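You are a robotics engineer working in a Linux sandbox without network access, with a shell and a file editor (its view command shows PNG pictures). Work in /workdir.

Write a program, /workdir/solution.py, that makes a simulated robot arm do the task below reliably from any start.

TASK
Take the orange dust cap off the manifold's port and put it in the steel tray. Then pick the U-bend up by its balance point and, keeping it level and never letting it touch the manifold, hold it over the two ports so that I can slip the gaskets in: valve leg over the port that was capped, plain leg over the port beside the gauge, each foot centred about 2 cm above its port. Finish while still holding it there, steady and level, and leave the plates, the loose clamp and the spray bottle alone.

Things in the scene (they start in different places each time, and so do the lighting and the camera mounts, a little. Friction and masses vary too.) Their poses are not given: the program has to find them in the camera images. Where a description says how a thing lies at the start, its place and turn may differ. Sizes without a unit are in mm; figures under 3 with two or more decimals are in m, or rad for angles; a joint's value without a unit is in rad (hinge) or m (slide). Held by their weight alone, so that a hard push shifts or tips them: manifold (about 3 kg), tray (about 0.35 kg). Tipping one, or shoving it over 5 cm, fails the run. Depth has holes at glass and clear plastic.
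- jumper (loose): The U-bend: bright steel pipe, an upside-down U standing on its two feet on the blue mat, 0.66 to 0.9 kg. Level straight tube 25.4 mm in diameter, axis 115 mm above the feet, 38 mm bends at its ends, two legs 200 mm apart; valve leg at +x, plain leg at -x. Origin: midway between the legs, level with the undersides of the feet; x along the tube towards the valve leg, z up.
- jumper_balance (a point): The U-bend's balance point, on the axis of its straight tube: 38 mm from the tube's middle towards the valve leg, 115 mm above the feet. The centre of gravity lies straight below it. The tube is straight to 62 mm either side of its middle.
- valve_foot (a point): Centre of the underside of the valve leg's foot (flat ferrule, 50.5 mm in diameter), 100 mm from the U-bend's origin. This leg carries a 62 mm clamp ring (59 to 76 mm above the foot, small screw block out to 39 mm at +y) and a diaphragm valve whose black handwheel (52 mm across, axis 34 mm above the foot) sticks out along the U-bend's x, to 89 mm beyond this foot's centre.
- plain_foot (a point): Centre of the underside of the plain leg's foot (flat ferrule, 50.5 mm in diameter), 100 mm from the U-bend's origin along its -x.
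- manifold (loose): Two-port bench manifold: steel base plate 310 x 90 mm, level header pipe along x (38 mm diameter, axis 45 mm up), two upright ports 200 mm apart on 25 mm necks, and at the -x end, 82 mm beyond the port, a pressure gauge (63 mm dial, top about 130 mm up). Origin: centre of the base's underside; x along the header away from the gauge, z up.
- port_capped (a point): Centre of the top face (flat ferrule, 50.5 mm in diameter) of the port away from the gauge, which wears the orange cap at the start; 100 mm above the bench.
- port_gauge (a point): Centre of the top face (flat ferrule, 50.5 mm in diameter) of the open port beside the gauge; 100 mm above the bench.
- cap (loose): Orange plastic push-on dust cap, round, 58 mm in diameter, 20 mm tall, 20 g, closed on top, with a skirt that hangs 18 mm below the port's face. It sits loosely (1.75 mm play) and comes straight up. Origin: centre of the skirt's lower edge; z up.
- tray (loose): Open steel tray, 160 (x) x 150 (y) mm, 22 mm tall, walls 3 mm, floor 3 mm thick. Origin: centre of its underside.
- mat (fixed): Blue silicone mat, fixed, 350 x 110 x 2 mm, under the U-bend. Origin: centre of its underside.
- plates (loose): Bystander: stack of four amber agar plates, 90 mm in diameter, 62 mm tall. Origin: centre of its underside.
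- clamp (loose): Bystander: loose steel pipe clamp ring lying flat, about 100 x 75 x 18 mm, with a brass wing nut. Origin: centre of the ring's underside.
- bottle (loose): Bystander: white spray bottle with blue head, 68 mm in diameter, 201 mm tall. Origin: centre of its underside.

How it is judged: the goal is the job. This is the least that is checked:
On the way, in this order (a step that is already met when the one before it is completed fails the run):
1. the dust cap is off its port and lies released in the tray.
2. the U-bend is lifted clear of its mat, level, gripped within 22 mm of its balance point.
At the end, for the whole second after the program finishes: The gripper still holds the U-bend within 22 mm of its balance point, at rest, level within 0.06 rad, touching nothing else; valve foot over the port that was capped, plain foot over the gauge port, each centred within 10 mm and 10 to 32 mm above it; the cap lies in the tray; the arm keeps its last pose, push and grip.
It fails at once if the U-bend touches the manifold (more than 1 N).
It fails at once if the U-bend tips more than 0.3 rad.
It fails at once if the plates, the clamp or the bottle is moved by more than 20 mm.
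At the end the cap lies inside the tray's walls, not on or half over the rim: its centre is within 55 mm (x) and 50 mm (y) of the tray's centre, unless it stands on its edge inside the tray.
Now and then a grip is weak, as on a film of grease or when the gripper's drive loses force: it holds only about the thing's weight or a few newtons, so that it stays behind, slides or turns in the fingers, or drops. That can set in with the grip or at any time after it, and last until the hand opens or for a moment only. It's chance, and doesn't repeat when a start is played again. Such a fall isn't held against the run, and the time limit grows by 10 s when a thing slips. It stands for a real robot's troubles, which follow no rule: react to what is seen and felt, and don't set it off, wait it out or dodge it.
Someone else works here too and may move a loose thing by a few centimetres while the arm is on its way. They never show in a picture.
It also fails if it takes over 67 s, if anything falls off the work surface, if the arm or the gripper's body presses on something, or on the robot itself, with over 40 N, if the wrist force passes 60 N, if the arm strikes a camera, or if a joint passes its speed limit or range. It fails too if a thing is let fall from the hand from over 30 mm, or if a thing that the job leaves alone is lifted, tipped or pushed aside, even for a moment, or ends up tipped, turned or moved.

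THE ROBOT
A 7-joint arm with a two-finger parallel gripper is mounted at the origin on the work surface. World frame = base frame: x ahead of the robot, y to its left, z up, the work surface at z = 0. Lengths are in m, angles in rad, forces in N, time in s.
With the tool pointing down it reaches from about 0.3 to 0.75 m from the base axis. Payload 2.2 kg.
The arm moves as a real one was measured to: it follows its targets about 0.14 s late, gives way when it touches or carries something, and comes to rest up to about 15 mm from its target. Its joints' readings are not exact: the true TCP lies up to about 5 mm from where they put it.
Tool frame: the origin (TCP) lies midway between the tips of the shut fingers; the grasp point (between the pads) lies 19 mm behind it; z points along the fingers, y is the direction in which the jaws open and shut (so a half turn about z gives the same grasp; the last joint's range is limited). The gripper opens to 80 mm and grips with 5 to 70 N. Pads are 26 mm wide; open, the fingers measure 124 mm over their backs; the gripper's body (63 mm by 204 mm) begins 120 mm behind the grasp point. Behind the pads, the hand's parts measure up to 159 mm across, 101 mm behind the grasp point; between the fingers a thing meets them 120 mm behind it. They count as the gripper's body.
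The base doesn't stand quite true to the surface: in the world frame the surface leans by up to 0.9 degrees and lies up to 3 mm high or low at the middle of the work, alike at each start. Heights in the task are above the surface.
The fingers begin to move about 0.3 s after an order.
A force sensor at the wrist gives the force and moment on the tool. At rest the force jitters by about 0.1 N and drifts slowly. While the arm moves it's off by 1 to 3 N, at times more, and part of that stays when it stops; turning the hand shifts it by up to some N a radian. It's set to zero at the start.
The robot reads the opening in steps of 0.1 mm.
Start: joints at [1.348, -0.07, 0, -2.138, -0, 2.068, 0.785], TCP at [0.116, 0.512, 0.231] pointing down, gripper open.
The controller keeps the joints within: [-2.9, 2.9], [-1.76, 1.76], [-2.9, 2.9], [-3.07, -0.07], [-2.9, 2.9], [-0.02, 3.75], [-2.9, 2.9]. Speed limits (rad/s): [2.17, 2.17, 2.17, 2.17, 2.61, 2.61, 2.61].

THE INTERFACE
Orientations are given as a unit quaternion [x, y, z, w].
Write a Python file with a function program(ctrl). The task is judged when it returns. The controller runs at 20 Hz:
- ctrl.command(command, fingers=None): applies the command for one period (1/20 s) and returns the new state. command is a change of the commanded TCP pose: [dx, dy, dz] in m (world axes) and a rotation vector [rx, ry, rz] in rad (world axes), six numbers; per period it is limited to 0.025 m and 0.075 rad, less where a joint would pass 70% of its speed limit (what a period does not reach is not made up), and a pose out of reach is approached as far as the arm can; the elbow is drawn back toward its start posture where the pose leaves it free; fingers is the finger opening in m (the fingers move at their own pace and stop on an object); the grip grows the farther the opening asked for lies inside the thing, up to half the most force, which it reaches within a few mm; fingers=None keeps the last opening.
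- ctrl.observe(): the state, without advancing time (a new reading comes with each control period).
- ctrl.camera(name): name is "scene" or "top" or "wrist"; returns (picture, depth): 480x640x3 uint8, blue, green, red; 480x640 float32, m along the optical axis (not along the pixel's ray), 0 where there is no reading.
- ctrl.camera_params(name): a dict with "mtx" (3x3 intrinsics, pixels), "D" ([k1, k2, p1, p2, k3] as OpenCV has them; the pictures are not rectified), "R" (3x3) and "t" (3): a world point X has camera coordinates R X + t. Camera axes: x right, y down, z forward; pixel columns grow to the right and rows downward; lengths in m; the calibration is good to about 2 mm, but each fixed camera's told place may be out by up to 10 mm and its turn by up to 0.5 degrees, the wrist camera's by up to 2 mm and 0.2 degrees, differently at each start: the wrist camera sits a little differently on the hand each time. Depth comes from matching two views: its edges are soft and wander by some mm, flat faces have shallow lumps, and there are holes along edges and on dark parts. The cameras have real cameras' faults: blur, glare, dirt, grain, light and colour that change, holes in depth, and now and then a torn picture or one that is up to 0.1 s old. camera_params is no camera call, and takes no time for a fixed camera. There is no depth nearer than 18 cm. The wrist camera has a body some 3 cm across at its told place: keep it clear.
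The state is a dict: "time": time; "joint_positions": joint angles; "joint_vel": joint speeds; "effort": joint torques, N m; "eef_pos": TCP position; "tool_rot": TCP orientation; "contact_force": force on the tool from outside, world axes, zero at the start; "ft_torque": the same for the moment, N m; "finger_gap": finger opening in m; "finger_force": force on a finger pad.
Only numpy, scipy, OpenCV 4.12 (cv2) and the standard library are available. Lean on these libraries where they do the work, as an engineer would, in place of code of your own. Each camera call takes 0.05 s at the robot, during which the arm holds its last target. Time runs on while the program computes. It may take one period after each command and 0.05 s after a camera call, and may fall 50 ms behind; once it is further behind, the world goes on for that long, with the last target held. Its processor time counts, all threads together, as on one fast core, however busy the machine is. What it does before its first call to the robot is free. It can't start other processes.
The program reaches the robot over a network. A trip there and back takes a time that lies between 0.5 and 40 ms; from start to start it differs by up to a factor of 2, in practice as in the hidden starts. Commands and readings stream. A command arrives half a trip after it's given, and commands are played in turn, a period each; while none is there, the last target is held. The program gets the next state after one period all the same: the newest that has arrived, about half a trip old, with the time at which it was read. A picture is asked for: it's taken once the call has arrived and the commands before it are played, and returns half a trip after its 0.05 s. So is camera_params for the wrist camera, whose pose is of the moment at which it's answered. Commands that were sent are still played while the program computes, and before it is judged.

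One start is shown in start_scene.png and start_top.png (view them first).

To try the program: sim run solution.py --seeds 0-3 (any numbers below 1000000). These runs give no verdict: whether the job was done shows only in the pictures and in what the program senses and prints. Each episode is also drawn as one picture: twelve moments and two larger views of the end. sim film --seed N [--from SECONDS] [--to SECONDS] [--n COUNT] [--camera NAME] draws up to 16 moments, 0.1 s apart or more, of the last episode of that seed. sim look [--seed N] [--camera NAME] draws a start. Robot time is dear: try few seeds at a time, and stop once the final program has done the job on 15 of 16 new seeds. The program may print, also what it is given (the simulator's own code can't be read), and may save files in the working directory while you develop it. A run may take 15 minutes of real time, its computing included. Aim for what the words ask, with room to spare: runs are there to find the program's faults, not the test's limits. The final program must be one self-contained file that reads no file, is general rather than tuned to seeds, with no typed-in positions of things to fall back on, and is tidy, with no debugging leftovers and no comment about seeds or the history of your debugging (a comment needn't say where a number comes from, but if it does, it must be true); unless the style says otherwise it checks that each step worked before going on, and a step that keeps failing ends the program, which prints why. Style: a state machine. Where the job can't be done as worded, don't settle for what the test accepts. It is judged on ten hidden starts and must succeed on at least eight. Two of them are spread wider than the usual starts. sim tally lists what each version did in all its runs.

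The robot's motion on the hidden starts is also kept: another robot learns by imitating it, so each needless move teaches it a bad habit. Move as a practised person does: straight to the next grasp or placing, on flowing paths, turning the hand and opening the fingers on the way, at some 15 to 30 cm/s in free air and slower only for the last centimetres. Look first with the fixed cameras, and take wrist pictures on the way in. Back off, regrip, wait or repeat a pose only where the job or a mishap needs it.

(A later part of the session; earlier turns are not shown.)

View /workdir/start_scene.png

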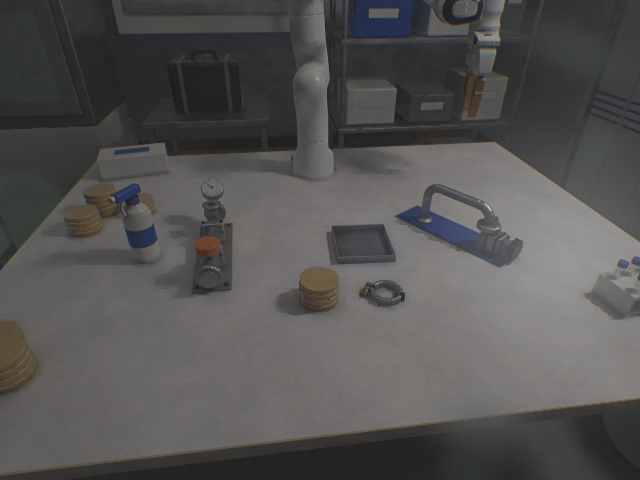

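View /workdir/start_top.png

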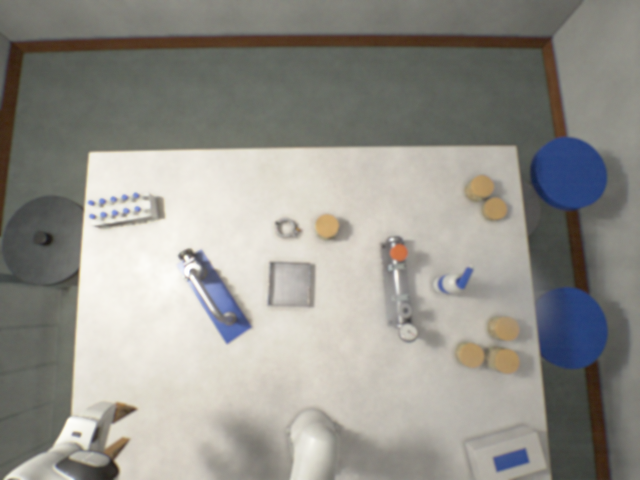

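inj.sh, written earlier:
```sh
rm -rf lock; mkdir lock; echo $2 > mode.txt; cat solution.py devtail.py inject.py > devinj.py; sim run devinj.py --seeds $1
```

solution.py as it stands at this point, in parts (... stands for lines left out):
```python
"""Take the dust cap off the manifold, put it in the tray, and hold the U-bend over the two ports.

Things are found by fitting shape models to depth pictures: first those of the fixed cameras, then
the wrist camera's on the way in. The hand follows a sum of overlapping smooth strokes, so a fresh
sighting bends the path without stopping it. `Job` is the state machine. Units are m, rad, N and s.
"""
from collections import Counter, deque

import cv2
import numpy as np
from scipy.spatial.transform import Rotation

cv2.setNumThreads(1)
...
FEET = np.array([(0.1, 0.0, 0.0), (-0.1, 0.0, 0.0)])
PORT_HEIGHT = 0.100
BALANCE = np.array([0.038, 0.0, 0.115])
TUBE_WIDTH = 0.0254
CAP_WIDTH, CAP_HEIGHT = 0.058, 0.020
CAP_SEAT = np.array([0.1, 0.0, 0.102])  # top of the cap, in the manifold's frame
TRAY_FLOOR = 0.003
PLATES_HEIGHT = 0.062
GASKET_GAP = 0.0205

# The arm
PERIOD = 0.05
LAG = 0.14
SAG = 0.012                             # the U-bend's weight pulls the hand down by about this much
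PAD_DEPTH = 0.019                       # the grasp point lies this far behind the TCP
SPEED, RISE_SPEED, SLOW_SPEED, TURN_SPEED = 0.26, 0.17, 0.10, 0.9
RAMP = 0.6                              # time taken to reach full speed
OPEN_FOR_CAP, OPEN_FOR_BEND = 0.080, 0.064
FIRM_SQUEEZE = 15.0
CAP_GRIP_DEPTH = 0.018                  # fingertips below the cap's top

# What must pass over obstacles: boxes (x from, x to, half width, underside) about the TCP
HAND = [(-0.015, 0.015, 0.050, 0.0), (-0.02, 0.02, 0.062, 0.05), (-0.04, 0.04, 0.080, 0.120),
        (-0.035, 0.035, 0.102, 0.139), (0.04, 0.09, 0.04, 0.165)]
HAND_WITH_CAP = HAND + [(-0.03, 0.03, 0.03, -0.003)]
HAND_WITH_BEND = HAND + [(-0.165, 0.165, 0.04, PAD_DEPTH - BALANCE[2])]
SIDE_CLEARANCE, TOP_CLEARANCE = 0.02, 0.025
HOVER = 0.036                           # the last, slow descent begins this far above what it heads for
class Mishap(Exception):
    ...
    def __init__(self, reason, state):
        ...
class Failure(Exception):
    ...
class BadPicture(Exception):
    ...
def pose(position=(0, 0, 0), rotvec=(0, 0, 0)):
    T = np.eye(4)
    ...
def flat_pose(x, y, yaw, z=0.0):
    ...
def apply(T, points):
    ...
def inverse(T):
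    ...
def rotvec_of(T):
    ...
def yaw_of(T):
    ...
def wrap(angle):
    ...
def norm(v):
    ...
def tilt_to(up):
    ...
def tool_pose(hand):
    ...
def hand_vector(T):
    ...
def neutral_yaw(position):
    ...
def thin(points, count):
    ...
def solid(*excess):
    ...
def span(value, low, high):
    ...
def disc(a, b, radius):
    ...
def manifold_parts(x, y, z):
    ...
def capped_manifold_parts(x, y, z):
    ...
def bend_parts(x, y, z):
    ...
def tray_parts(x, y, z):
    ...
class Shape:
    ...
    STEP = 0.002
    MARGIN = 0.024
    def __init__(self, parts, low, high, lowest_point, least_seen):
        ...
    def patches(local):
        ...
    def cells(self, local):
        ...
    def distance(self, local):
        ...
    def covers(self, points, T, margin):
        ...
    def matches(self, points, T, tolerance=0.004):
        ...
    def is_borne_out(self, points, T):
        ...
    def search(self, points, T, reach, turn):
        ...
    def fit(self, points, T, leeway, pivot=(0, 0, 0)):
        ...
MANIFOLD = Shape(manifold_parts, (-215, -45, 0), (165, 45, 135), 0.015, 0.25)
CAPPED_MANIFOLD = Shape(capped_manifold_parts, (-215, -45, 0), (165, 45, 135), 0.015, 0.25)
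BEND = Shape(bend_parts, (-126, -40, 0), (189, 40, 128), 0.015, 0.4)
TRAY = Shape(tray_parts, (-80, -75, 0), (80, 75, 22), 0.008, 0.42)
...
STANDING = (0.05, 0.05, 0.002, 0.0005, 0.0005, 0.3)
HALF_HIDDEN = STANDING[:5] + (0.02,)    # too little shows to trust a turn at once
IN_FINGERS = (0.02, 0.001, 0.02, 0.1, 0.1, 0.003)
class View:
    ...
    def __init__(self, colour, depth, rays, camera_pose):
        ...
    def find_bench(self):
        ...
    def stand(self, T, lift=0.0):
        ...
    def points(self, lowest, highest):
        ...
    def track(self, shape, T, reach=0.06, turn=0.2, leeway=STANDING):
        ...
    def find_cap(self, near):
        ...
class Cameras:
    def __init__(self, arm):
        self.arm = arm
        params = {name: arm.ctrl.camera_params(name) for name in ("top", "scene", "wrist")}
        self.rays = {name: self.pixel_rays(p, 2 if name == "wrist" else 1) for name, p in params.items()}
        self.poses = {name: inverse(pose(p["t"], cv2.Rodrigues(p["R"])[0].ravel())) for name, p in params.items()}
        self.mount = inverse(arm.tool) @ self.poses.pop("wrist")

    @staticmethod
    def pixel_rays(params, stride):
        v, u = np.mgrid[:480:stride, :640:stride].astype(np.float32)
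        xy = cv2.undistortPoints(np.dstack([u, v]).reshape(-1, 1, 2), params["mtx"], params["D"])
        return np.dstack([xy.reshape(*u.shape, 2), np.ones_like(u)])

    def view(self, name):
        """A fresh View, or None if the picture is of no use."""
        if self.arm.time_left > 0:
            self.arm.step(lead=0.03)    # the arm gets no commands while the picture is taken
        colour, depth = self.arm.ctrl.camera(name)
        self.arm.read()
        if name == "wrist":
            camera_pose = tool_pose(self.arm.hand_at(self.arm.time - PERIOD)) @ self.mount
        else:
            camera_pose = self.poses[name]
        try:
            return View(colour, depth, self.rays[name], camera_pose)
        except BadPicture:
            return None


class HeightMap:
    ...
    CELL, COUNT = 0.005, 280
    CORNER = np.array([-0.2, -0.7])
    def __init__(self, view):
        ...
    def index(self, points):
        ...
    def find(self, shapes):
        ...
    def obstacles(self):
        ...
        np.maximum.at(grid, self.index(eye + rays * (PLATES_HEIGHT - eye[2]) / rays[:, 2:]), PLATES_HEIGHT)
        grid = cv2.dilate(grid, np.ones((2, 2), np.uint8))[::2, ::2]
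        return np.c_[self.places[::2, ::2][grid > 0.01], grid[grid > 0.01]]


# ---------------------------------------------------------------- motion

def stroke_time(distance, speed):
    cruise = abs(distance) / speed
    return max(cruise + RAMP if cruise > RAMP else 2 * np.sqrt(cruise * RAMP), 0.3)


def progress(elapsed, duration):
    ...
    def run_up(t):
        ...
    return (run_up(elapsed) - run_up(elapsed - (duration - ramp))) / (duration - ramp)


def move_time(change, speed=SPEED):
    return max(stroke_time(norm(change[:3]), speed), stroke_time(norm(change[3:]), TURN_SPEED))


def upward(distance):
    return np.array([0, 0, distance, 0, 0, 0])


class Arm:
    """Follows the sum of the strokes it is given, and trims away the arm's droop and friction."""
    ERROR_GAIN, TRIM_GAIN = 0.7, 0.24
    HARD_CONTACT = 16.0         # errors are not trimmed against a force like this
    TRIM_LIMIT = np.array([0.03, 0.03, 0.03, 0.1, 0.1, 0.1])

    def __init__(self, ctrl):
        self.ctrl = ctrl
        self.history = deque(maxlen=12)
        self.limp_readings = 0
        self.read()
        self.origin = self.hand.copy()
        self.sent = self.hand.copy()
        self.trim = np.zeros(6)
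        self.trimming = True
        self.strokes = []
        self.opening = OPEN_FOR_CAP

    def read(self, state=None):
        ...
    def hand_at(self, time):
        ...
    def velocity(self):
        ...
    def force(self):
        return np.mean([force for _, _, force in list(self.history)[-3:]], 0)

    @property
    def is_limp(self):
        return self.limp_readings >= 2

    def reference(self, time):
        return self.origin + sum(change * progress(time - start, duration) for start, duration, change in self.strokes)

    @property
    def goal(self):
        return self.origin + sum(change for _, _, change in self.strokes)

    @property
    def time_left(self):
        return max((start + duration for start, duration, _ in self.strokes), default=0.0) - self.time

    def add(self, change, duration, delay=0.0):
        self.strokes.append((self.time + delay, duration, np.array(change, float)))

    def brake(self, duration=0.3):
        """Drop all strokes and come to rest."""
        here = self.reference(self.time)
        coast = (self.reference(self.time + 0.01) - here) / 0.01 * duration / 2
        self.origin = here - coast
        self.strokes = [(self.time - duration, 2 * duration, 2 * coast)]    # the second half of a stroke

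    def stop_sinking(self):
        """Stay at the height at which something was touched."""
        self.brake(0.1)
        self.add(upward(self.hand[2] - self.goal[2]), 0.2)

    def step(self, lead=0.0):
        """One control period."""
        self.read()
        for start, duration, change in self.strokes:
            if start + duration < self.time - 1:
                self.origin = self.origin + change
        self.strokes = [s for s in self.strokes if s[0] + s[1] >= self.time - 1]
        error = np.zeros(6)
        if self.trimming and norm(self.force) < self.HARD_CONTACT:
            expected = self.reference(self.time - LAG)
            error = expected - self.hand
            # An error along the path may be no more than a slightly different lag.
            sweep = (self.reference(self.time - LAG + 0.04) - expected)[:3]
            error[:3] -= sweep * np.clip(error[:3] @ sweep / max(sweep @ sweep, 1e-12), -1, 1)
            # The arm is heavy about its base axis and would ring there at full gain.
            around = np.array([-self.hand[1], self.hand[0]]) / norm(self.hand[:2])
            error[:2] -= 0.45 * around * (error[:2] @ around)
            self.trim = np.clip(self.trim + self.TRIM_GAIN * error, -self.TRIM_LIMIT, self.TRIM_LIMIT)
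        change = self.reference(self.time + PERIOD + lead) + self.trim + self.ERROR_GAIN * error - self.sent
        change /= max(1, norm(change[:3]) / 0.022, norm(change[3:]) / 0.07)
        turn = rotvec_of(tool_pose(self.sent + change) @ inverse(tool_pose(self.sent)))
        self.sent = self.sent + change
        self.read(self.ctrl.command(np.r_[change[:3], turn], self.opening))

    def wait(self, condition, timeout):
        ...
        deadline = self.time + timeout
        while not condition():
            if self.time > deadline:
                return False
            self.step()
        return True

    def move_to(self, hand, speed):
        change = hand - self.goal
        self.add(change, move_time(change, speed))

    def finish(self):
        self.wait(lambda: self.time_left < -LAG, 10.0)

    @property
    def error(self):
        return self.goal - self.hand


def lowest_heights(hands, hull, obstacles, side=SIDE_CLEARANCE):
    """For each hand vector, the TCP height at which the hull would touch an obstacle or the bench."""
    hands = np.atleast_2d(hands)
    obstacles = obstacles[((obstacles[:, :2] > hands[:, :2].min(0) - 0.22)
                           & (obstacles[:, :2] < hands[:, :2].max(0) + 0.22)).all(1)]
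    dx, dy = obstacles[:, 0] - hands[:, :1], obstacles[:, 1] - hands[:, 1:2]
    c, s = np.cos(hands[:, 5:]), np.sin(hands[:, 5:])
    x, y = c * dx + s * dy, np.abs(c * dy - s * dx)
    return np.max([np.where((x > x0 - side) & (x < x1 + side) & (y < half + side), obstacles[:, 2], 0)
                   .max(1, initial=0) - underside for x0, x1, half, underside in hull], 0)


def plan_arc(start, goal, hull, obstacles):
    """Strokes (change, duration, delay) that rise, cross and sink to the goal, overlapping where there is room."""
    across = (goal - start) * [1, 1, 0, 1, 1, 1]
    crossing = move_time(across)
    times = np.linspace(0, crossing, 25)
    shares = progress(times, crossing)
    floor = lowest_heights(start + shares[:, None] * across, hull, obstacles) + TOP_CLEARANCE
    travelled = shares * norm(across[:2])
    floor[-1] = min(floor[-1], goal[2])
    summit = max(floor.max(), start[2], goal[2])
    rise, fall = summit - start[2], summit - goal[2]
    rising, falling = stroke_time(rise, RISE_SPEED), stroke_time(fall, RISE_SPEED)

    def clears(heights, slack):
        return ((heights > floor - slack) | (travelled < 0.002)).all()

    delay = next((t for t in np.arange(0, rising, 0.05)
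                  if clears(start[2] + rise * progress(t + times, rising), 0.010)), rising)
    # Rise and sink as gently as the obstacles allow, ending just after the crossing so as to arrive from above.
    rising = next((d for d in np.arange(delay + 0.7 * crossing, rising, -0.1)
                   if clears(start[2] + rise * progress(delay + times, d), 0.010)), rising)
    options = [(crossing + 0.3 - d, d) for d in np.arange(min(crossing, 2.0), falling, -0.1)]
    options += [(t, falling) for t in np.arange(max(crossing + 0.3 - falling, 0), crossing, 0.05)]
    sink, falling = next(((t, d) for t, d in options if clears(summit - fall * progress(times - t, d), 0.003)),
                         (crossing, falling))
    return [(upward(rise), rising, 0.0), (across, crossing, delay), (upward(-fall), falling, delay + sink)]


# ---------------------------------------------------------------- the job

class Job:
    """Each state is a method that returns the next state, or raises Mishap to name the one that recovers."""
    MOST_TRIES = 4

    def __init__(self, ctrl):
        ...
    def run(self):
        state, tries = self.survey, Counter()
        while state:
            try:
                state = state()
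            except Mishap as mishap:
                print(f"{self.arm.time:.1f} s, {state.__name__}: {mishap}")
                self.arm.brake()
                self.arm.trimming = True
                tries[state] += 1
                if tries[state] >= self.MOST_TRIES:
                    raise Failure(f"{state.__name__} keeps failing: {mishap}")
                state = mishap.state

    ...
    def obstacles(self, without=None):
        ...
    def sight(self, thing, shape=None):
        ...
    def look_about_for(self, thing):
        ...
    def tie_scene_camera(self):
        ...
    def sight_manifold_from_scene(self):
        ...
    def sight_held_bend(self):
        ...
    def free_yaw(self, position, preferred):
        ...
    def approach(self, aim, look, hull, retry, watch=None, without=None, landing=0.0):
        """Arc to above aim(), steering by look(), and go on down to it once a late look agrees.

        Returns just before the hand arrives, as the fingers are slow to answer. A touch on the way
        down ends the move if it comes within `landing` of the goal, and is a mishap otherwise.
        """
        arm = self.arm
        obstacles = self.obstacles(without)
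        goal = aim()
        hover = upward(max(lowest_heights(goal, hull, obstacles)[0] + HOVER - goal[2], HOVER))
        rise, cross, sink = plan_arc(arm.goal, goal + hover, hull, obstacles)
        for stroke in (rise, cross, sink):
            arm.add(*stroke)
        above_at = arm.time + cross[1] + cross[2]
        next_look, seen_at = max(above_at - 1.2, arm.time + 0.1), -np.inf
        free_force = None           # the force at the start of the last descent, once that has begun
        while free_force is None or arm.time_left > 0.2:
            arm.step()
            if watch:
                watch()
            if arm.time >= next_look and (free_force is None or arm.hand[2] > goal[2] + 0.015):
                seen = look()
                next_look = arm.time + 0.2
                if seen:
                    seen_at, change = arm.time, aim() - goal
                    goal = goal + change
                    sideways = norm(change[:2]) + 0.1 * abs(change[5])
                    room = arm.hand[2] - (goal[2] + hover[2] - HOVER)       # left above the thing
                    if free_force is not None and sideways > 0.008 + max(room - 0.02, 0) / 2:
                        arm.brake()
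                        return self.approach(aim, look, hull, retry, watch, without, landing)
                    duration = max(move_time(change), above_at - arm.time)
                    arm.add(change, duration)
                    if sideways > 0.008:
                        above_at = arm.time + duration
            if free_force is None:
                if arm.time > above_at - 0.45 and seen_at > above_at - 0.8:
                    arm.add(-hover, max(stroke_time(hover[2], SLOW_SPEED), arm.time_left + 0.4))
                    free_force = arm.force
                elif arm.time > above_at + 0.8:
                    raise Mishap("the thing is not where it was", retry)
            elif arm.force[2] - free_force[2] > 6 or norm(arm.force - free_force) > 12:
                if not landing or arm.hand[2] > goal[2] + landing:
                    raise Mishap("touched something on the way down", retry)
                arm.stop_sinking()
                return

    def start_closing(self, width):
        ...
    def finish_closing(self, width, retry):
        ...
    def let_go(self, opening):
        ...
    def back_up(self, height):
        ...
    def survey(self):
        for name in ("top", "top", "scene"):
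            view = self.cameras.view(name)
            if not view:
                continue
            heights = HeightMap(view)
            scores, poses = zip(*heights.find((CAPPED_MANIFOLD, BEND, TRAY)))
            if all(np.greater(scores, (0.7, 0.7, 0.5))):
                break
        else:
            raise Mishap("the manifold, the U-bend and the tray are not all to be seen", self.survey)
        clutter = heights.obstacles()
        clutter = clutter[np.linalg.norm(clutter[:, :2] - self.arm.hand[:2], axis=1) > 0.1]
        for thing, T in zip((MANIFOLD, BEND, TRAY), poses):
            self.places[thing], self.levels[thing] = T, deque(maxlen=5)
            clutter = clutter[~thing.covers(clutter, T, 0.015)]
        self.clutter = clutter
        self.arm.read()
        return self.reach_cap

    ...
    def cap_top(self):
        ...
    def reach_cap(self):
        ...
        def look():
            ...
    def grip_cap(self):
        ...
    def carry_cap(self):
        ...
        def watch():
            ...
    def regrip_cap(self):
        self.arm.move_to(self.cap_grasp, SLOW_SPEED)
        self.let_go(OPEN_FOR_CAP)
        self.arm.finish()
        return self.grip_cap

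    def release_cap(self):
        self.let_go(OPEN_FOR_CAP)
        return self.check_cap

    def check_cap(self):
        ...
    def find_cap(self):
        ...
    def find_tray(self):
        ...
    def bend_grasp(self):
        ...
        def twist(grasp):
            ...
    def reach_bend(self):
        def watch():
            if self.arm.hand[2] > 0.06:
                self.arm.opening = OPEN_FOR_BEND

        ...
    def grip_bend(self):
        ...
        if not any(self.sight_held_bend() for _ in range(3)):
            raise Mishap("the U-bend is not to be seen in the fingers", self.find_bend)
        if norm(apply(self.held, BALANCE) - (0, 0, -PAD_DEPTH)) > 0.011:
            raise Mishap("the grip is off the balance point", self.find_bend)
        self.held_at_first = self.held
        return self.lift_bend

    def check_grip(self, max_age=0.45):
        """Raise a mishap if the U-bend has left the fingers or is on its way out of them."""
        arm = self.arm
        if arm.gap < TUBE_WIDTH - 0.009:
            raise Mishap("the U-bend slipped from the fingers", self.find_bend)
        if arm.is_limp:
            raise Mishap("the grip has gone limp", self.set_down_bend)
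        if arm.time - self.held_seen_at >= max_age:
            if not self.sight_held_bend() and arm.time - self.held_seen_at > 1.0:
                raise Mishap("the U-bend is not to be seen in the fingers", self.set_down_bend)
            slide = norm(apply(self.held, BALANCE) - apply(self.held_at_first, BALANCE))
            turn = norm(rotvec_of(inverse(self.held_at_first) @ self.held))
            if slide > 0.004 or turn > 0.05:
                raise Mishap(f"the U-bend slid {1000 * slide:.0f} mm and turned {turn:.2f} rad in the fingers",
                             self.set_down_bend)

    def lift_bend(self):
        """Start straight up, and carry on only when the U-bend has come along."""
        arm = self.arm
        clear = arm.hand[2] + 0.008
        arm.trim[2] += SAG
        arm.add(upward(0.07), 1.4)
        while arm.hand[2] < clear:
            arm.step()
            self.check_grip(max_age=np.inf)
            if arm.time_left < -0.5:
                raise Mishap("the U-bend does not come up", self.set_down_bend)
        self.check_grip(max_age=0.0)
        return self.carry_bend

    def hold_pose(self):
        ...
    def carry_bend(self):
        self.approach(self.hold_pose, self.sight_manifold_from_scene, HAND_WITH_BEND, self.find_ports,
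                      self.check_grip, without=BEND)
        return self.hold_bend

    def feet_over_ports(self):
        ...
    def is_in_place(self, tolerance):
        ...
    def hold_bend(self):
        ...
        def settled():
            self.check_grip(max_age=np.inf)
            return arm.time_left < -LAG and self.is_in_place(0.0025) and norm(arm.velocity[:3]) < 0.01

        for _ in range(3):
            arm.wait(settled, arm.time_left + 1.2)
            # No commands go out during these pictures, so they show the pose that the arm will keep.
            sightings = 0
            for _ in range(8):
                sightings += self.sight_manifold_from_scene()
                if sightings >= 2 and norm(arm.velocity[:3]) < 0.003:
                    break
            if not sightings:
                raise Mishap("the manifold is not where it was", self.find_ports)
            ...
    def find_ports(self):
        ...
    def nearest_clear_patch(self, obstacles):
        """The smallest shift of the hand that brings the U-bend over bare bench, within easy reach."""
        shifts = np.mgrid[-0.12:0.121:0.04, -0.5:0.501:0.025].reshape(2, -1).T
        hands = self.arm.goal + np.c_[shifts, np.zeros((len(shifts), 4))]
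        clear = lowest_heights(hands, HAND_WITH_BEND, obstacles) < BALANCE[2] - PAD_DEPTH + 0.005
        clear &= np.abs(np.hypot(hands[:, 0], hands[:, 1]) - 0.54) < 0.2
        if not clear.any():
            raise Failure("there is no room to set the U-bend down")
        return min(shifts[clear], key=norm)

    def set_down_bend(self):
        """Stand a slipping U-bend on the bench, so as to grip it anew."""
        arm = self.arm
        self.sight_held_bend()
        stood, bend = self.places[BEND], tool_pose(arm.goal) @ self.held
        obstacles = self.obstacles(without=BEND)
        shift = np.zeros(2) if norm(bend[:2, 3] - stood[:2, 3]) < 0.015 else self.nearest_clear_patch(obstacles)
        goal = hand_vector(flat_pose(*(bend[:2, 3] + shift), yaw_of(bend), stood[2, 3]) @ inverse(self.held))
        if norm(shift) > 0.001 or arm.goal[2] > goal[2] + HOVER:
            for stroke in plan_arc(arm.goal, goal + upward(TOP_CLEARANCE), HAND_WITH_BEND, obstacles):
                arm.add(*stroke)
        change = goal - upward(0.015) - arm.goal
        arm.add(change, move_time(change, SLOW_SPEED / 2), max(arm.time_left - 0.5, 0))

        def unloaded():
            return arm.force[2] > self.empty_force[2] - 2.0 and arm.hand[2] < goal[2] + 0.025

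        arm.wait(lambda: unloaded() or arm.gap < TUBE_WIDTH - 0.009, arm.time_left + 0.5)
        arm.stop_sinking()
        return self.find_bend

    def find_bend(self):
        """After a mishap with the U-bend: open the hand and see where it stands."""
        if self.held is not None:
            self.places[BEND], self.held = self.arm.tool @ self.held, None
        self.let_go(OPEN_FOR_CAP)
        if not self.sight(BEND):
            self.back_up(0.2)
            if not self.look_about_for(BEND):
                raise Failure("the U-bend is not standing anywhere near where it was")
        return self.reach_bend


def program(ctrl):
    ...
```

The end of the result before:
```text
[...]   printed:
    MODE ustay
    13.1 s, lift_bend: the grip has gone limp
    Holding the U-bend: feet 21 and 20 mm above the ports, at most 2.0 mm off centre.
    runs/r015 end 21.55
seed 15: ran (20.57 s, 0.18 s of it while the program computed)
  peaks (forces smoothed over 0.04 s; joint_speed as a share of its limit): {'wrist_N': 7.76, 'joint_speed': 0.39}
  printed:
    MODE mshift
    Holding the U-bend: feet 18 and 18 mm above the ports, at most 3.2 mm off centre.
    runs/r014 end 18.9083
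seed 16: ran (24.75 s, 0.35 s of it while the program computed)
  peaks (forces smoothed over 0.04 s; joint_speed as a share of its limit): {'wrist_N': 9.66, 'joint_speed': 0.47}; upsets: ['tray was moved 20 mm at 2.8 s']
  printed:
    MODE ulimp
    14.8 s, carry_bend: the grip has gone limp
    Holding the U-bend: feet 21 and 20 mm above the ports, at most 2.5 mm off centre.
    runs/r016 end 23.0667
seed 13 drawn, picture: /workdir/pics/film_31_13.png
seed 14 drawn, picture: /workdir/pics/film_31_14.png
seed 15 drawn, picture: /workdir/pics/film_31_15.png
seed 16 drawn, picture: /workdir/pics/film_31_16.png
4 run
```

```bash
cd /workdir; python3 an.py final 13 16; sed -n '/carry_cap/,/grip_bend/p' runs/r013/ev.txt; echo; sed -n '/lift_bend/,$p' runs/r016/ev.txt | head -40; echo; sed -n '/lift_bend/,$p' runs/r015/ev.txt | head -22; grep sceneM runs/r014/ev.txt; grep 'sight M' runs/r014/ev.txt | tail -1; python3 an.py plot 16 12 24
```

View /workdir/m_d.png

View /workdir/pics/film_31_16.png

```text
r13 own [ 1.5  0.7 20.   1.5  1.6 20. ] tilt 0.007 scene [-0.2  1.6 18.9 -0.2  1.4 18. ] tilt 0.023 wristz [19.4 19.3] drift 0.2
r14 own [ 1.6  2.1 18.4  1.6  2.9 18. ] tilt 0.007 scene [ 2.1  0.7 16.8  2.1  1.9 16. ] tilt 0.006 wristz [18.2 18. ] drift 0.1
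r15 own [ 2.1 -0.3 21.3  2.1 -0.6 20.2] tilt 0.005 scene [ 2.   1.1 21.   2.   1.5 19.1] tilt 0.011 wristz [21.3 20.3] drift 0.2
r16 own [-1.2 -2.1 20.9 -1.2 -1.9 20. ] tilt 0.020 scene [-1.  -2.3 22.1 -1.  -2.2 20.6] tilt 0.014 wristz [21. 20.] drift 0.0
 6.08 == carry_cap
 7.34 sight T False  552.5  -27.5    0.0 r[0. 0. 0.] hand [ 568. -266.  117.] v [-13. 286. -45.]
 7.70 sight T True  521.4  -64.8   -5.2 r[-0.01   0.008 -0.   ] hand [ 557. -166.   99.] v [-30. 271. -76.]
 8.01 sight T True  521.6  -62.9   -1.6 r[-0.012  0.009 -0.01 ] hand [552. -89.  76.] v [-14. 241. -64.]
 8.11 == find_cap
10.60 == reach_bend
11.32 sight U False  537.4  231.6    0.0 r[0.    0.    0.157] hand [530.   2. 162.] v [ 56. 247.   8.]
11.63 sight U True  524.3  222.6   -6.3 r[-0.011  0.006  0.176] hand [545.  87. 164.] v [ 46. 274.   6.]
11.95 sight U True  524.7  220.9   -6.1 r[-0.017  0.007  0.173] hand [560. 167. 164.] v [ 46. 255.  -3.]
12.27 sight U True  525.4  218.5   -5.9 r[-0.018  0.007  0.172] hand [565. 222. 156.] v [  9. 127. -28.]
12.58 sight U True  526.1  217.6   -5.9 r[-0.018  0.006  0.173] hand [565. 227. 141.] v [ 11.  -8. -58.]
12.90 sight U True  525.3  217.9   -5.8 r[-0.018  0.008  0.172] hand [565. 225. 109.] v [ -14.   -5. -112.]
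13.05 == grip_bend

12.10 == lift_bend
12.81 held True   -1.6   -0.9   21.0 r[ 0.019  0.007 -0.002] gap 22.5 sq 35.0 F [-0.2  0.1 -9.2]
12.81 == carry_bend
13.38 held True   -1.5   -0.8   21.0 r[ 0.02   0.006 -0.002] gap 22.5 sq 35.0 F [-1.3  2.1 -8.8]
13.99 held True   -1.4   -0.6   20.9 r[ 0.018  0.007 -0.002] gap 22.5 sq 35.0 F [-0.8 -0.4 -8.1]
14.11 sceneM True  582.9 -176.8   -0.5 r[-0.014  0.009 -0.089]
14.43 sceneM True  582.9 -176.8   -0.5 r[-0.014  0.009 -0.089]
14.58 held True   -1.3   -0.5   21.0 r[ 0.015  0.004 -0.001] gap 22.5 sq 35.0 F [-0.8  0.2 -7.8]
14.74 sceneM True  582.9 -176.8   -0.5 r[-0.014  0.009 -0.089]
14.84 == set_down_bend
14.95 held True   -1.6   -0.6   20.5 r[ 0.     0.012 -0.002] gap 24.0 sq 4.1 F [-0.6 -0.5 -8.3]
16.70 == find_bend
17.22 sight U True  586.0 -273.7   -3.7 r[-0.012  0.01  -0.03 ] hand [ 621. -279.  108.] v [-25.  12.  -2.]
17.22 == reach_bend
17.43 sight U True  586.9 -264.1   -3.7 r[-0.012  0.009 -0.025] hand [ 622. -282.  111.] v [  7. -14.  13.]
17.75 sight U True  587.3 -254.1    0.9 r[-0.013  0.009 -0.06 ] hand [ 625. -282.  129.] v [11.  7. 88.]
17.97 sight U True  586.5 -251.0    0.9 r[-0.012  0.01  -0.065] hand [ 625. -272.  159.] v [ -4.  57. 141.]
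18.27 sight U True  586.9 -251.7    0.9 r[-0.012  0.01  -0.067] hand [ 626. -253.  165.] v [ -3.  56. -27.]
18.58 sight U True  586.9 -251.7    0.5 r[-0.012  0.01  -0.067] hand [ 626. -252.  150.] v [ 12.  -7. -57.]
18.90 sight U True  587.1 -251.7   -0.6 r[-0.012  0.01  -0.069] hand [ 625. -254.  117.] v [  -0.  -10. -114.]
19.05 == grip_bend
19.92 held True    0.9   -0.2   18.5 r[ 0.004 -0.002 -0.001] gap 22.5 sq 35.0 F [-0.6  0.5  0.9]
19.92 == lift_bend
20.73 held True    0.6   -0.3   18.6 r[ 0.003  0.002 -0.001] gap 22.5 sq 35.0 F [-0.7  0.4 -8.8]
20.73 == carry_bend
20.95 sceneM True  582.9 -176.8   -0.5 r[-0.014  0.009 -0.089]
21.26 sceneM True  582.9 -176.8   -0.5 r[-0.014  0.009 -0.089]
21.42 held True    0.5   -0.1   18.4 r[ 0.001 -0.001 -0.   ] gap 22.5 sq 35.0 F [-0.6 -0.9 -8.9]
21.57 sceneM True  582.9 -176.8   -0.5 r[-0.014  0.009 -0.089]
21.89 sceneM True  582.9 -176.8   -0.5 r[-0.014  0.009 -0.089]
22.06 held True    0.6   -0.1   18.4 r[ 0.007  0.005 -0.   ] gap 22.5 sq 35.0 F [-0.7  1.9 -7.4]
22.23 sceneM True  582.9 -176.8   -0.5 r[-0.014  0.009 -0.089]
22.64 held True    0.4   -0.1   18.4 r[0.004 0.    0.   ] gap 22.5 sq 35.0 F [-0.5  0.3 -8.3]
22.64 == hold_bend
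22.95 sceneM True  582.9 -176.8   -0.5 r[-0.014  0.009 -0.089]
23.01 sceneM True  582.9 -176.8   -0.5 r[-0.014  0.009 -0.089]
23.07 held True    0.3   -0.0   18.5 r[0.001 0.    0.   ] gap 22.5 sq 35.0 F [-0.6  0.4 -8. ]

12.62 == lift_bend
13.07 == set_down_bend
13.18 held True   -0.3   -1.1   15.5 r[ 0.005 -0.002  0.   ] gap 24.9 sq 1.0 F [-0.8  0.4 -4.1]
13.28 == find_bend
13.78 sight U True  393.3  228.9   -5.5 r[-0.013  0.001 -0.602] hand [426. 207. 113.] v [-17.  -9. -61.]
13.78 == reach_bend
13.99 sight U True  393.3  228.9   -5.4 r[-0.013  0.002 -0.603] hand [427. 208. 108.] v [  6.   4. -14.]
14.30 sight U True  393.1  228.9   -5.3 r[-0.013  0.002 -0.604] hand [430. 210. 121.] v [ 4.  2. 68.]
14.61 sight U True  393.0  228.9   -5.3 r[-0.013  0.002 -0.601] hand [427. 209. 146.] v [-8. -1. 61.]
14.92 sight U True  393.1  228.8   -5.3 r[-0.013  0.002 -0.602] hand [422. 207. 124.] v [ -13.   -3. -115.]
15.17 == grip_bend
16.02 held True    1.0   -1.1   19.2 r[ 0.    -0.003 -0.004] gap 22.5 sq 35.0 F [ 0.4  1.  -1.4]
16.02 == lift_bend
16.83 held True    0.8   -1.0   19.1 r[ 0.003 -0.002 -0.004] gap 22.5 sq 35.0 F [ 0.  -0.1 -9.2]
16.83 == carry_bend
17.44 held True    0.8   -1.2   19.1 r[ 0.003  0.002 -0.004] gap 22.5 sq 35.0 F [-0.3  2.5 -9.4]
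18.05 held True    0.9   -1.1   19.2 r[ 0.005  0.001 -0.004] gap 22.5 sq 35.0 F [ 0.2 -0.1 -8.5]
18.56 sceneM True  435.7 -367.9   -1.3 r[-0.006  0.008  0.219]
18.72 held True    0.8   -1.1   19.1 r[ 0.002 -0.001 -0.004] gap 22.5 sq 35.0 F [-0.2  0.2 -8.4]
18.88 sceneM True  435.7 -367.9   -1.3 r[-0.006  0.008  0.219]
19.20 sceneM True  435.7 -367.9   -1.3 r[-0.006  0.008  0.219]
19.37 held True    1.2   -0.8   19.1 r[-0.002  0.001 -0.004] gap 22.5 sq 35.0 F [-0.2 -2.  -8.7]
16.57 sceneM True  426.3 -363.8    0.8 r[-0.007  0.009 -0.277]
16.90 sceneM True  426.0 -364.1    0.1 r[-0.007  0.01  -0.272]
17.22 sceneM True  426.5 -364.7   -0.2 r[-0.007  0.01  -0.278]
17.54 sceneM True  426.2 -363.2   -0.0 r[-0.008  0.01  -0.279]
17.85 sceneM True  426.2 -364.3    0.1 r[-0.007  0.01  -0.273]
18.62 sceneM True  425.4 -364.7    0.6 r[-0.008  0.01  -0.266]
18.68 sceneM True  425.9 -364.1    0.3 r[-0.007  0.01  -0.268]
18.73 sceneM True  426.1 -364.0    1.0 r[-0.007  0.01  -0.274]
18.79 sceneM True  426.2 -364.7    0.2 r[-0.008  0.01  -0.265]
18.85 sceneM True  426.5 -364.4    0.4 r[-0.007  0.01  -0.268]
 5.09 sight M True  426.5 -364.3    1.5 r[-0.007  0.01  -0.268] hand [ 527. -390.   96.] v [ -3.  21. -94.]
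```

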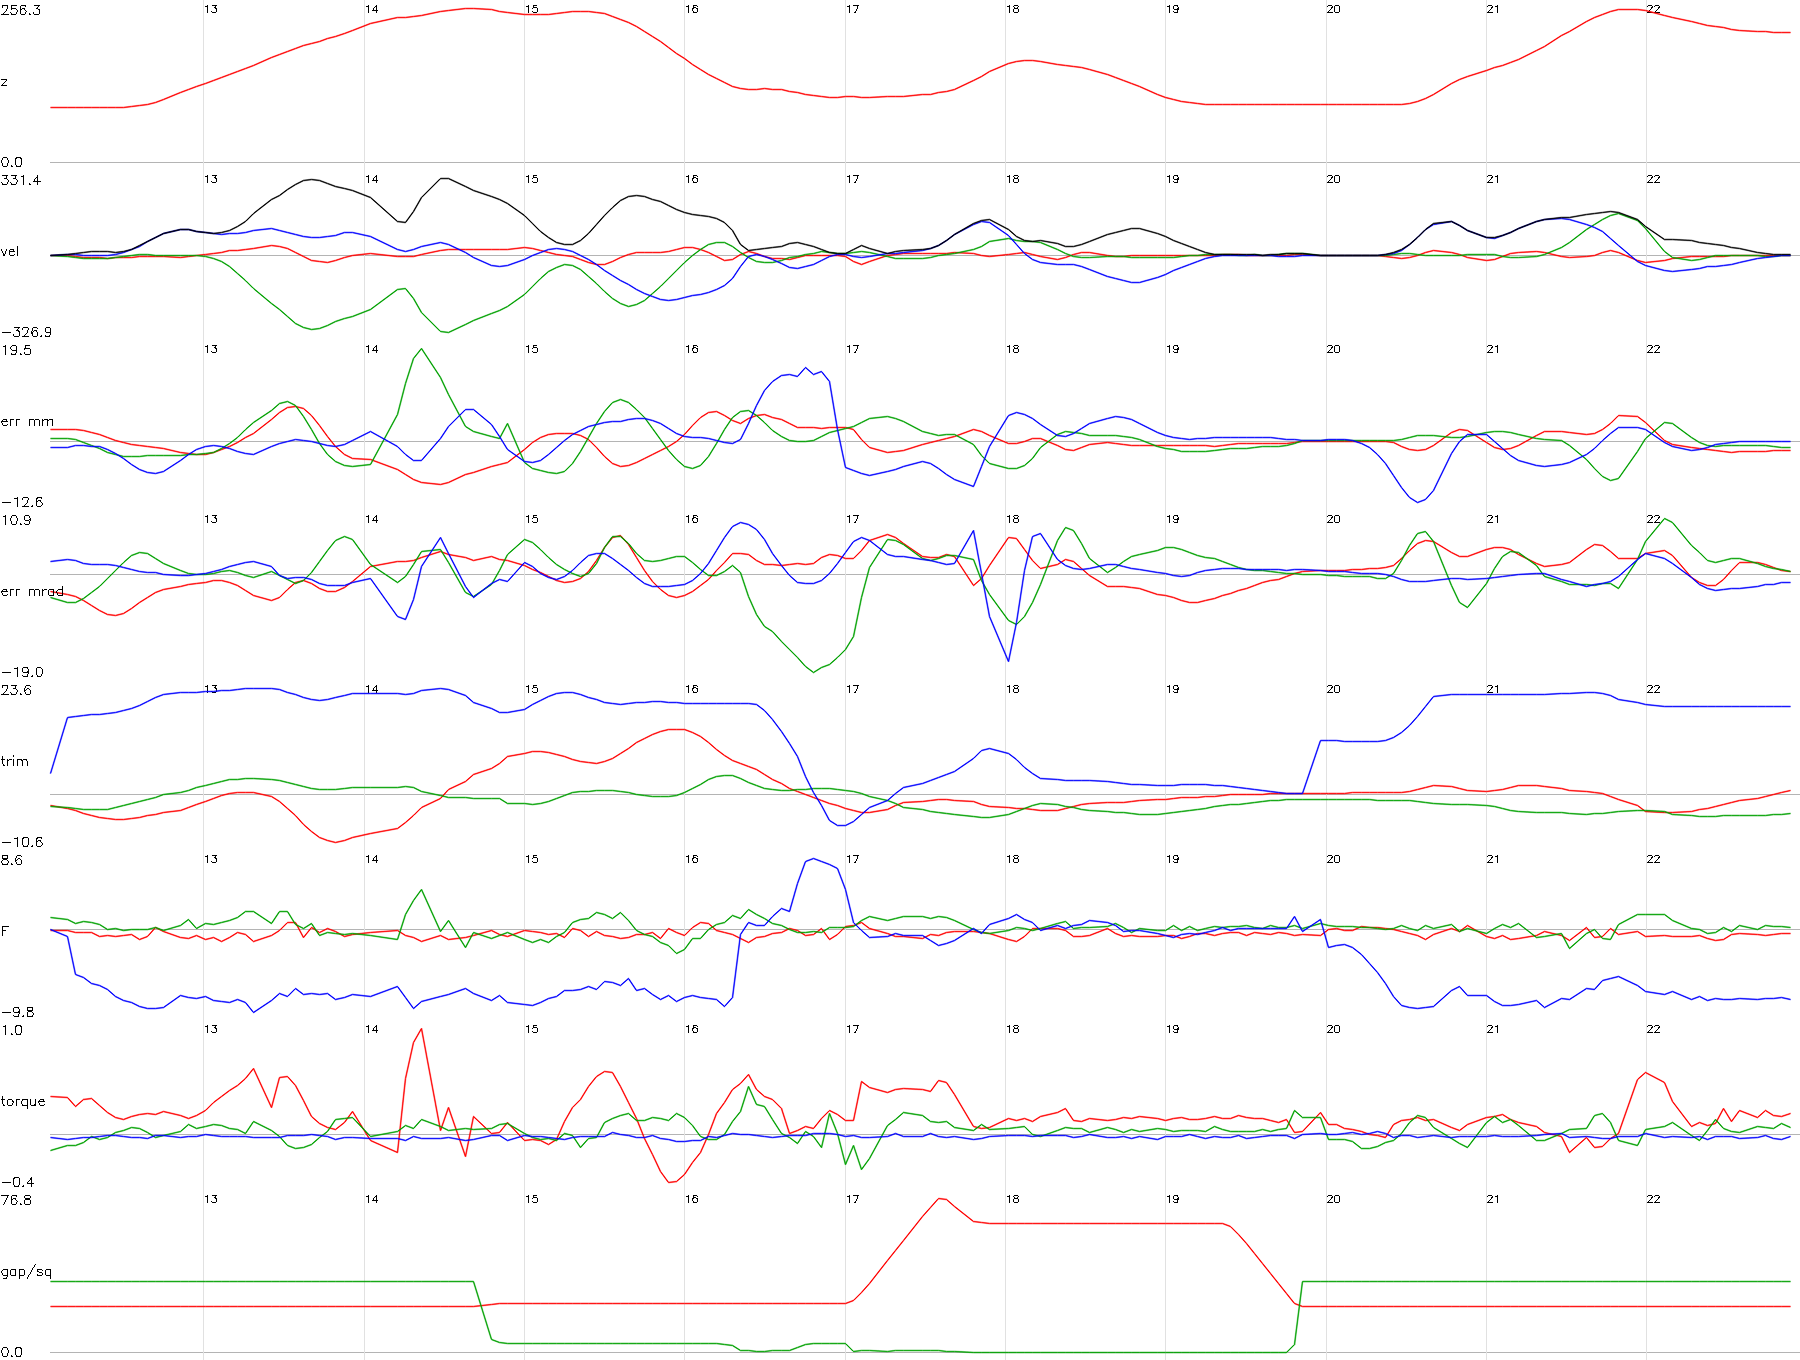

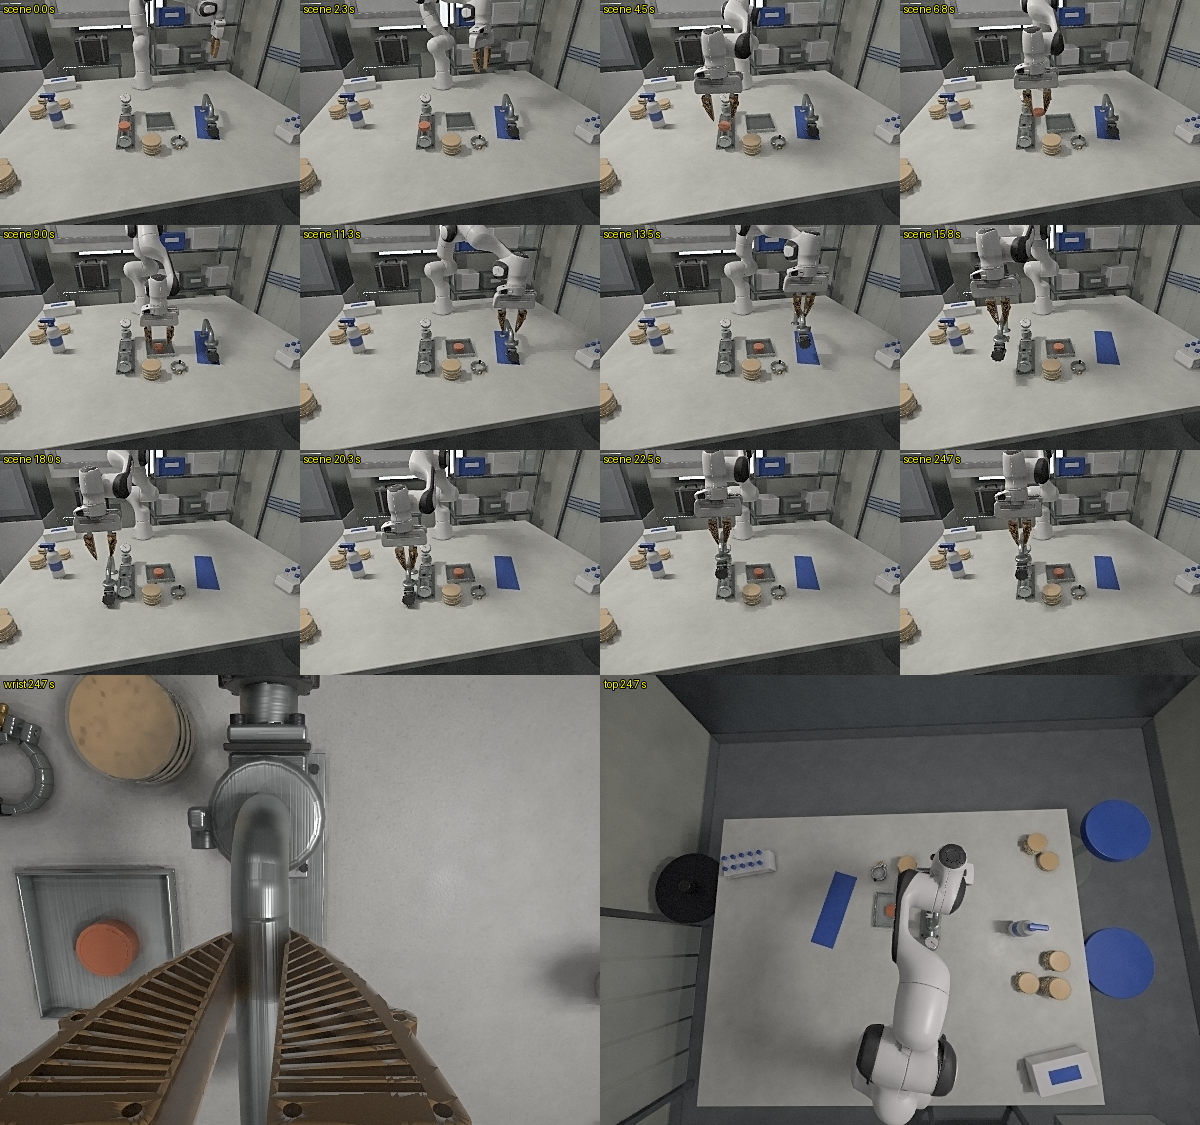

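```bash
cd /workdir; python3 - <<'E'
s=open('solution.py').read()
def rep(a,b):
    global s
    assert s.count(a)==1,(s.count(a),a); s=s.replace(a,b)
def between(a,b,new):
    global s
    i=s.index(a);j=s.index(b,i);s=s[:i]+new+s[j:]
rep("RAMP = 0.6                              # time taken to reach full speed\n","")
rep("from collections import Counter, deque","from collections import Counter, deque, namedtuple")
i=s.index("def lowest_heights");j=s.index("def plan_arc");lowest=s[i:j]
s=s[:i]+s[s.index("# ---------------------------------------------------------------- the job"):]
between("def stroke_time(","class Arm:",'''def upward(distance):
    return np.array([0, 0, distance, 0, 0, 0])


'''+lowest+'''class Pace:
    """Timing of strokes whose speed rises and falls on cosine ramps of a given length."""

    def __init__(self, ramp):
        self.ramp = ramp

    def time(self, change, speed):
        cruise = max(norm(change[:3]) / speed, norm(change[3:]) / TURN_SPEED)
        return max(cruise + self.ramp if cruise > self.ramp else 2 * np.sqrt(cruise * self.ramp), 0.3)

    def progress(self, elapsed, duration):
        ramp = min(self.ramp, duration / 2)

        def run_up(t):
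            t = np.maximum(t, 0)
            return np.where(t < ramp, (t - ramp / np.pi * np.sin(np.pi * t / ramp)) / 2, t - ramp / 2)

        return (run_up(elapsed) - run_up(elapsed - (duration - ramp))) / (duration - ramp)

    def arc(self, start, goal, hull, obstacles):
        """Strokes (change, duration, delay) that rise, cross and sink to the goal, overlapping where there is room."""
        across = (goal - start) * [1, 1, 0, 1, 1, 1]
        crossing = self.time(across, SPEED)
        times = np.linspace(0, crossing, 25)
        shares = self.progress(times, crossing)
        floor = lowest_heights(start + shares[:, None] * across, hull, obstacles) + TOP_CLEARANCE
        floor[-1] = min(floor[-1], goal[2])
        summit = max(floor.max(), start[2], goal[2])
        floor[shares * norm(across[:2]) < 0.002] = -np.inf      # not yet under way
        rise, fall = summit - start[2], summit - goal[2]
        rising, falling = self.time(upward(rise), RISE_SPEED), self.time(upward(fall), RISE_SPEED)

        def rise_clears(delay, duration):
            return (start[2] + rise * self.progress(times + delay, duration) > floor - 0.010).all()

        def fall_clears(delay, duration):
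            return (summit - fall * self.progress(times - delay, duration) > floor - 0.003).all()

        # Cross as soon, and rise and sink as gently, as the obstacles allow; arrive from above.
        wait = next((t for t in np.arange(0, rising, 0.05) if rise_clears(t, rising)), rising)
        rising = next((d for d in np.arange(wait + 0.7 * crossing, rising, -0.1) if rise_clears(wait, d)), rising)
        options = [(crossing + 0.3 - d, d) for d in np.arange(min(crossing, 2.0), falling, -0.1)]
        options += [(t, falling) for t in np.arange(max(crossing + 0.3 - falling, 0), crossing, 0.05)]
        sink, falling = next((option for option in options if fall_clears(*option)), (crossing, falling))
        return (upward(rise), rising, 0.0), (across, crossing, wait), (upward(-fall), falling, wait + sink)


BRISK = Pace(0.6)
LADEN = Pace(0.9)           # slow enough not to set the U-bend swinging in a weak grip

Stroke = namedtuple("Stroke", "end change at")      # at(time) is the part of the change made by then


''')
rep("        self.strokes = []\n","        self.strokes = []\n        self.pace = BRISK\n")
between("    def reference(self","    def stop_sinking",'''    def reference(self, time):
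        return self.origin + sum(stroke.at(time) for stroke in self.strokes)

    @property
    def goal(self):
        return self.origin + sum(stroke.change for stroke in self.strokes)

    @property
    def error(self):
        return self.goal - self.hand

    @property
    def time_left(self):
        return max((stroke.end for stroke in self.strokes), default=0.0) - self.time

    def add(self, change, duration, delay=0.0):
        start, pace = self.time + delay, self.pace
        self.strokes.append(Stroke(start + duration, change, lambda t: change * pace.progress(t - start, duration)))

    def move_to(self, hand, speed, delay=0.0):
        change = hand - self.goal
        self.add(change, self.pace.time(change, speed), delay)

    def brake(self, duration):
        """Come to rest on the planned path, by letting its clock run down."""
        start, strokes = self.time, self.strokes

        def at(time):
            t = min(time - start, duration)
            clock = start + (t if t < 0 else (t + duration / np.pi * np.sin(np.pi * t / duration)) / 2)
            return sum((stroke.at(clock) for stroke in strokes), np.zeros(6))

        self.strokes = [Stroke(start + duration, at(start + duration), at)]

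''')
between("        for start, duration, change in self.strokes:","        error = np.zeros(6)","""        self.origin = self.origin + sum(stroke.change for stroke in self.strokes if stroke.end < self.time - 1)
        self.strokes = [stroke for stroke in self.strokes if stroke.end >= self.time - 1]
""")
between("    def move_to(self, hand, speed):","# ---------------------------------------------------------------- the job",'''    def finish(self):
        self.wait(lambda: self.time_left < -LAG, 10.0)


''')
rep("""                self.arm.brake()
                self.arm.trimming = True
""","""                self.arm.brake(self.arm.pace.ramp if mishap.state == self.set_down_bend else 0.25)
""")
rep("= plan_arc(arm.goal, goal + hover","= arm.pace.arc(arm.goal, goal + hover")
rep("                        arm.brake()\n","                        arm.brake(0.25)\n")
rep("max(move_time(change), above_at - arm.time)","max(arm.pace.time(change, SPEED), above_at - arm.time)")
rep("max(stroke_time(hover[2], SLOW_SPEED), arm.time_left + 0.4)","max(BRISK.time(hover, SLOW_SPEED), arm.time_left + 0.4)")
rep("if arm.time >= next_look and (free_force is None or arm.hand[2] > goal[2] + 0.015):","nearly_there = free_force is not None and arm.hand[2] < goal[2] + 0.015\n            if arm.time >= next_look and self.cameras.is_due and not nearly_there:")
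rep("""        self.mount = inverse""","""        self.last_used = -np.inf
        self.mount = inverse""")
rep("""    def view(self, name):""","""    @property
    def is_due(self):
        \"\"\"Pictures hard on each other's heels would stall the arm.\"\"\"
        return self.arm.time - self.last_used > 0.09

    def view(self, name):""")
rep("        self.arm.read()\n        if name","        self.arm.read()\n        self.last_used = self.arm.time\n        if name")
between("    def check_grip(self","    def lift_bend",'''    def feel_grip(self):
        if self.arm.gap < TUBE_WIDTH - 0.009:
            raise Mishap("the U-bend slipped from the fingers", self.find_bend)
        if self.arm.is_limp:
            raise Mishap("the grip has gone limp", self.set_down_bend)

    def has_slid(self):
        slide = norm(apply(self.held, BALANCE) - apply(self.held_at_first, BALANCE))
        return slide > 0.004 or norm(rotvec_of(inverse(self.held_at_first) @ self.held)) > 0.05

    def look_at_grip(self):
        if not self.sight_held_bend() and self.arm.time - self.held_seen_at > 1.2:
            raise Mishap("the U-bend is not to be seen in the fingers", self.set_down_bend)
        if self.has_slid():
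            raise Mishap("the U-bend is sliding or turning in the fingers", self.set_down_bend)

    def watch_grip(self):
        self.feel_grip()
        if self.arm.time - self.held_seen_at > 0.45 and self.cameras.is_due:
            self.look_at_grip()

''')
s=s.replace("self.check_grip(max_age=np.inf)","self.feel_grip()").replace("self.check_grip(max_age=0.0)","self.look_at_grip()").replace("self.check_grip,","self.watch_grip,")
rep("        arm.trim[2] += SAG\n","        arm.pace = LADEN\n        arm.trim[2] += SAG\n")
rep("            self.look_at_grip()\n            aside","            self.look_at_grip()\n            self.feel_grip()\n            aside")
rep("""            if self.arm.hand[2] > 0.06:
""","""            if self.arm.hand[2] > 0.06 and norm(self.arm.error[:2]) > 0.06:
""")
rep("clear = lowest_heights(hands, HAND_WITH_BEND, obstacles) <","clear = lowest_heights(hands, HAND_WITH_BEND, obstacles, side=0.045) <")
between("    def set_down_bend(self):","        def unloaded",'''    def set_down_bend(self):
        """Stand a slipping U-bend on the bench, so as to grip it anew."""
        arm = self.arm

        def dropped():
            return arm.gap < TUBE_WIDTH - 0.009

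        stood = self.places[BEND]
        if norm((arm.tool @ self.held - stood)[:3, 3]) < 0.02:      # barely off the bench: straight back
            arm.brake(0.2)
        arm.wait(lambda: arm.time_left < LADEN.ramp / 2 or dropped(), 1.0)
        if dropped():
            return self.find_bend
        seen = self.sight_held_bend()
        bend = tool_pose(arm.goal) @ self.held
        if seen and not arm.is_limp and not self.has_slid() and bend[2, 3] > stood[2, 3] + 0.03:
            return self.carry_bend      # the grip has come back, and nothing has moved in it
        obstacles = self.obstacles(without=BEND)
        shift = np.zeros(2) if norm(bend[:2, 3] - stood[:2, 3]) < 0.015 else self.nearest_clear_patch(obstacles)
        goal = hand_vector(flat_pose(*(bend[:2, 3] + shift), yaw_of(bend), stood[2, 3]) @ inverse(self.held))
        delay = 0.0
        if norm(shift) > 0.001 or arm.goal[2] > goal[2] + HOVER:
            for stroke in arm.pace.arc(arm.goal, goal + upward(HOVER), HAND_WITH_BEND, obstacles):
                arm.add(*stroke)
            delay = max(arm.time_left - 0.6, 0)
        arm.move_to(goal - upward(0.015), SLOW_SPEED / 2, delay)

''')
rep("unloaded() or arm.gap < TUBE_WIDTH - 0.009","unloaded() or dropped()")
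rep("""        self.let_go(OPEN_FOR_CAP)
        if not self.sight(BEND):""","""        self.arm.pace = BRISK
        self.let_go(OPEN_FOR_CAP)
        self.arm.wait(lambda: self.arm.gap > OPEN_FOR_CAP - 0.005, 1.0)
        if not self.sight(BEND):""")
s=s.replace("OPEN_FOR_CAP","WIDE_OPEN")
open('solution.py','w').write(s)
E
sed -i 's/capedge=(.carry_cap.,.75)/capedge=("carry_cap",.9)/' inject.py; echo 0.0238 > limp.txt; sh inj.sh 17-20 "capedge ulimp ulate caplimp"
```

```text
seed 17: ran (30.37 s, 0.28 s of it while the program computed)
  peaks (forces smoothed over 0.04 s; joint_speed as a share of its limit): {'wrist_N': 9.18, 'joint_speed': 0.39}
  printed:
    MODE ulate
    17.2 s, hold_bend: the grip has gone limp
    Holding the U-bend: feet 20 and 21 mm above the ports, at most 1.2 mm off centre.
    runs/r018 end 28.6667
seed 18: ran (25.22 s, 0.3 s of it while the program computed)
  peaks (forces smoothed over 0.04 s; joint_speed as a share of its limit): {'wrist_N': 8.94, 'joint_speed': 0.39}; upsets: ['tray was moved 35 mm at 9.3 s']
  printed:
    MODE caplimp
    6.0 s, carry_cap: the grip has gone limp
    15.4 s, lift_bend: the U-bend is sliding or turning in the fingers
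    Holding the U-bend: feet 20 and 21 mm above the ports, at most 2.0 mm off centre.
    runs/r019 end 23.5333
seed 19: ran (26.33 s, 0.42 s of it while the program computed)
  peaks (forces smoothed over 0.04 s; joint_speed as a share of its limit): {'wrist_N': 12.68, 'joint_speed': 0.35}
  printed:
    MODE capedge
    7.2 s, carry_cap: the cap slipped from the fingers
    Holding the U-bend: feet 19 and 20 mm above the ports, at most 1.7 mm off centre.
    runs/r017 end 24.6083
seed 20: ran (31.79 s, 0.32 s of it while the program computed)
  peaks (forces smoothed over 0.04 s; joint_speed as a share of its limit): {'wrist_N': 8.61, 'joint_speed': 0.45}; upsets: ['tray was moved 26 mm at 2.7 s']
  printed:
    MODE ulimp
    13.6 s, lift_bend: the U-bend is sliding or turning in the fingers
    20.1 s, carry_bend: the grip has gone limp
    Holding the U-bend: feet 22 and 22 mm above the ports, at most 1.7 mm off centre.
    runs/r020 end 30.1
seed 17 drawn, picture: /workdir/pics/film_35_17.png
seed 18 drawn, picture: /workdir/pics/film_35_18.png
seed 19 drawn, picture: /workdir/pics/film_35_19.png
seed 20 drawn, picture: /workdir/pics/film_35_20.png
4 run
```

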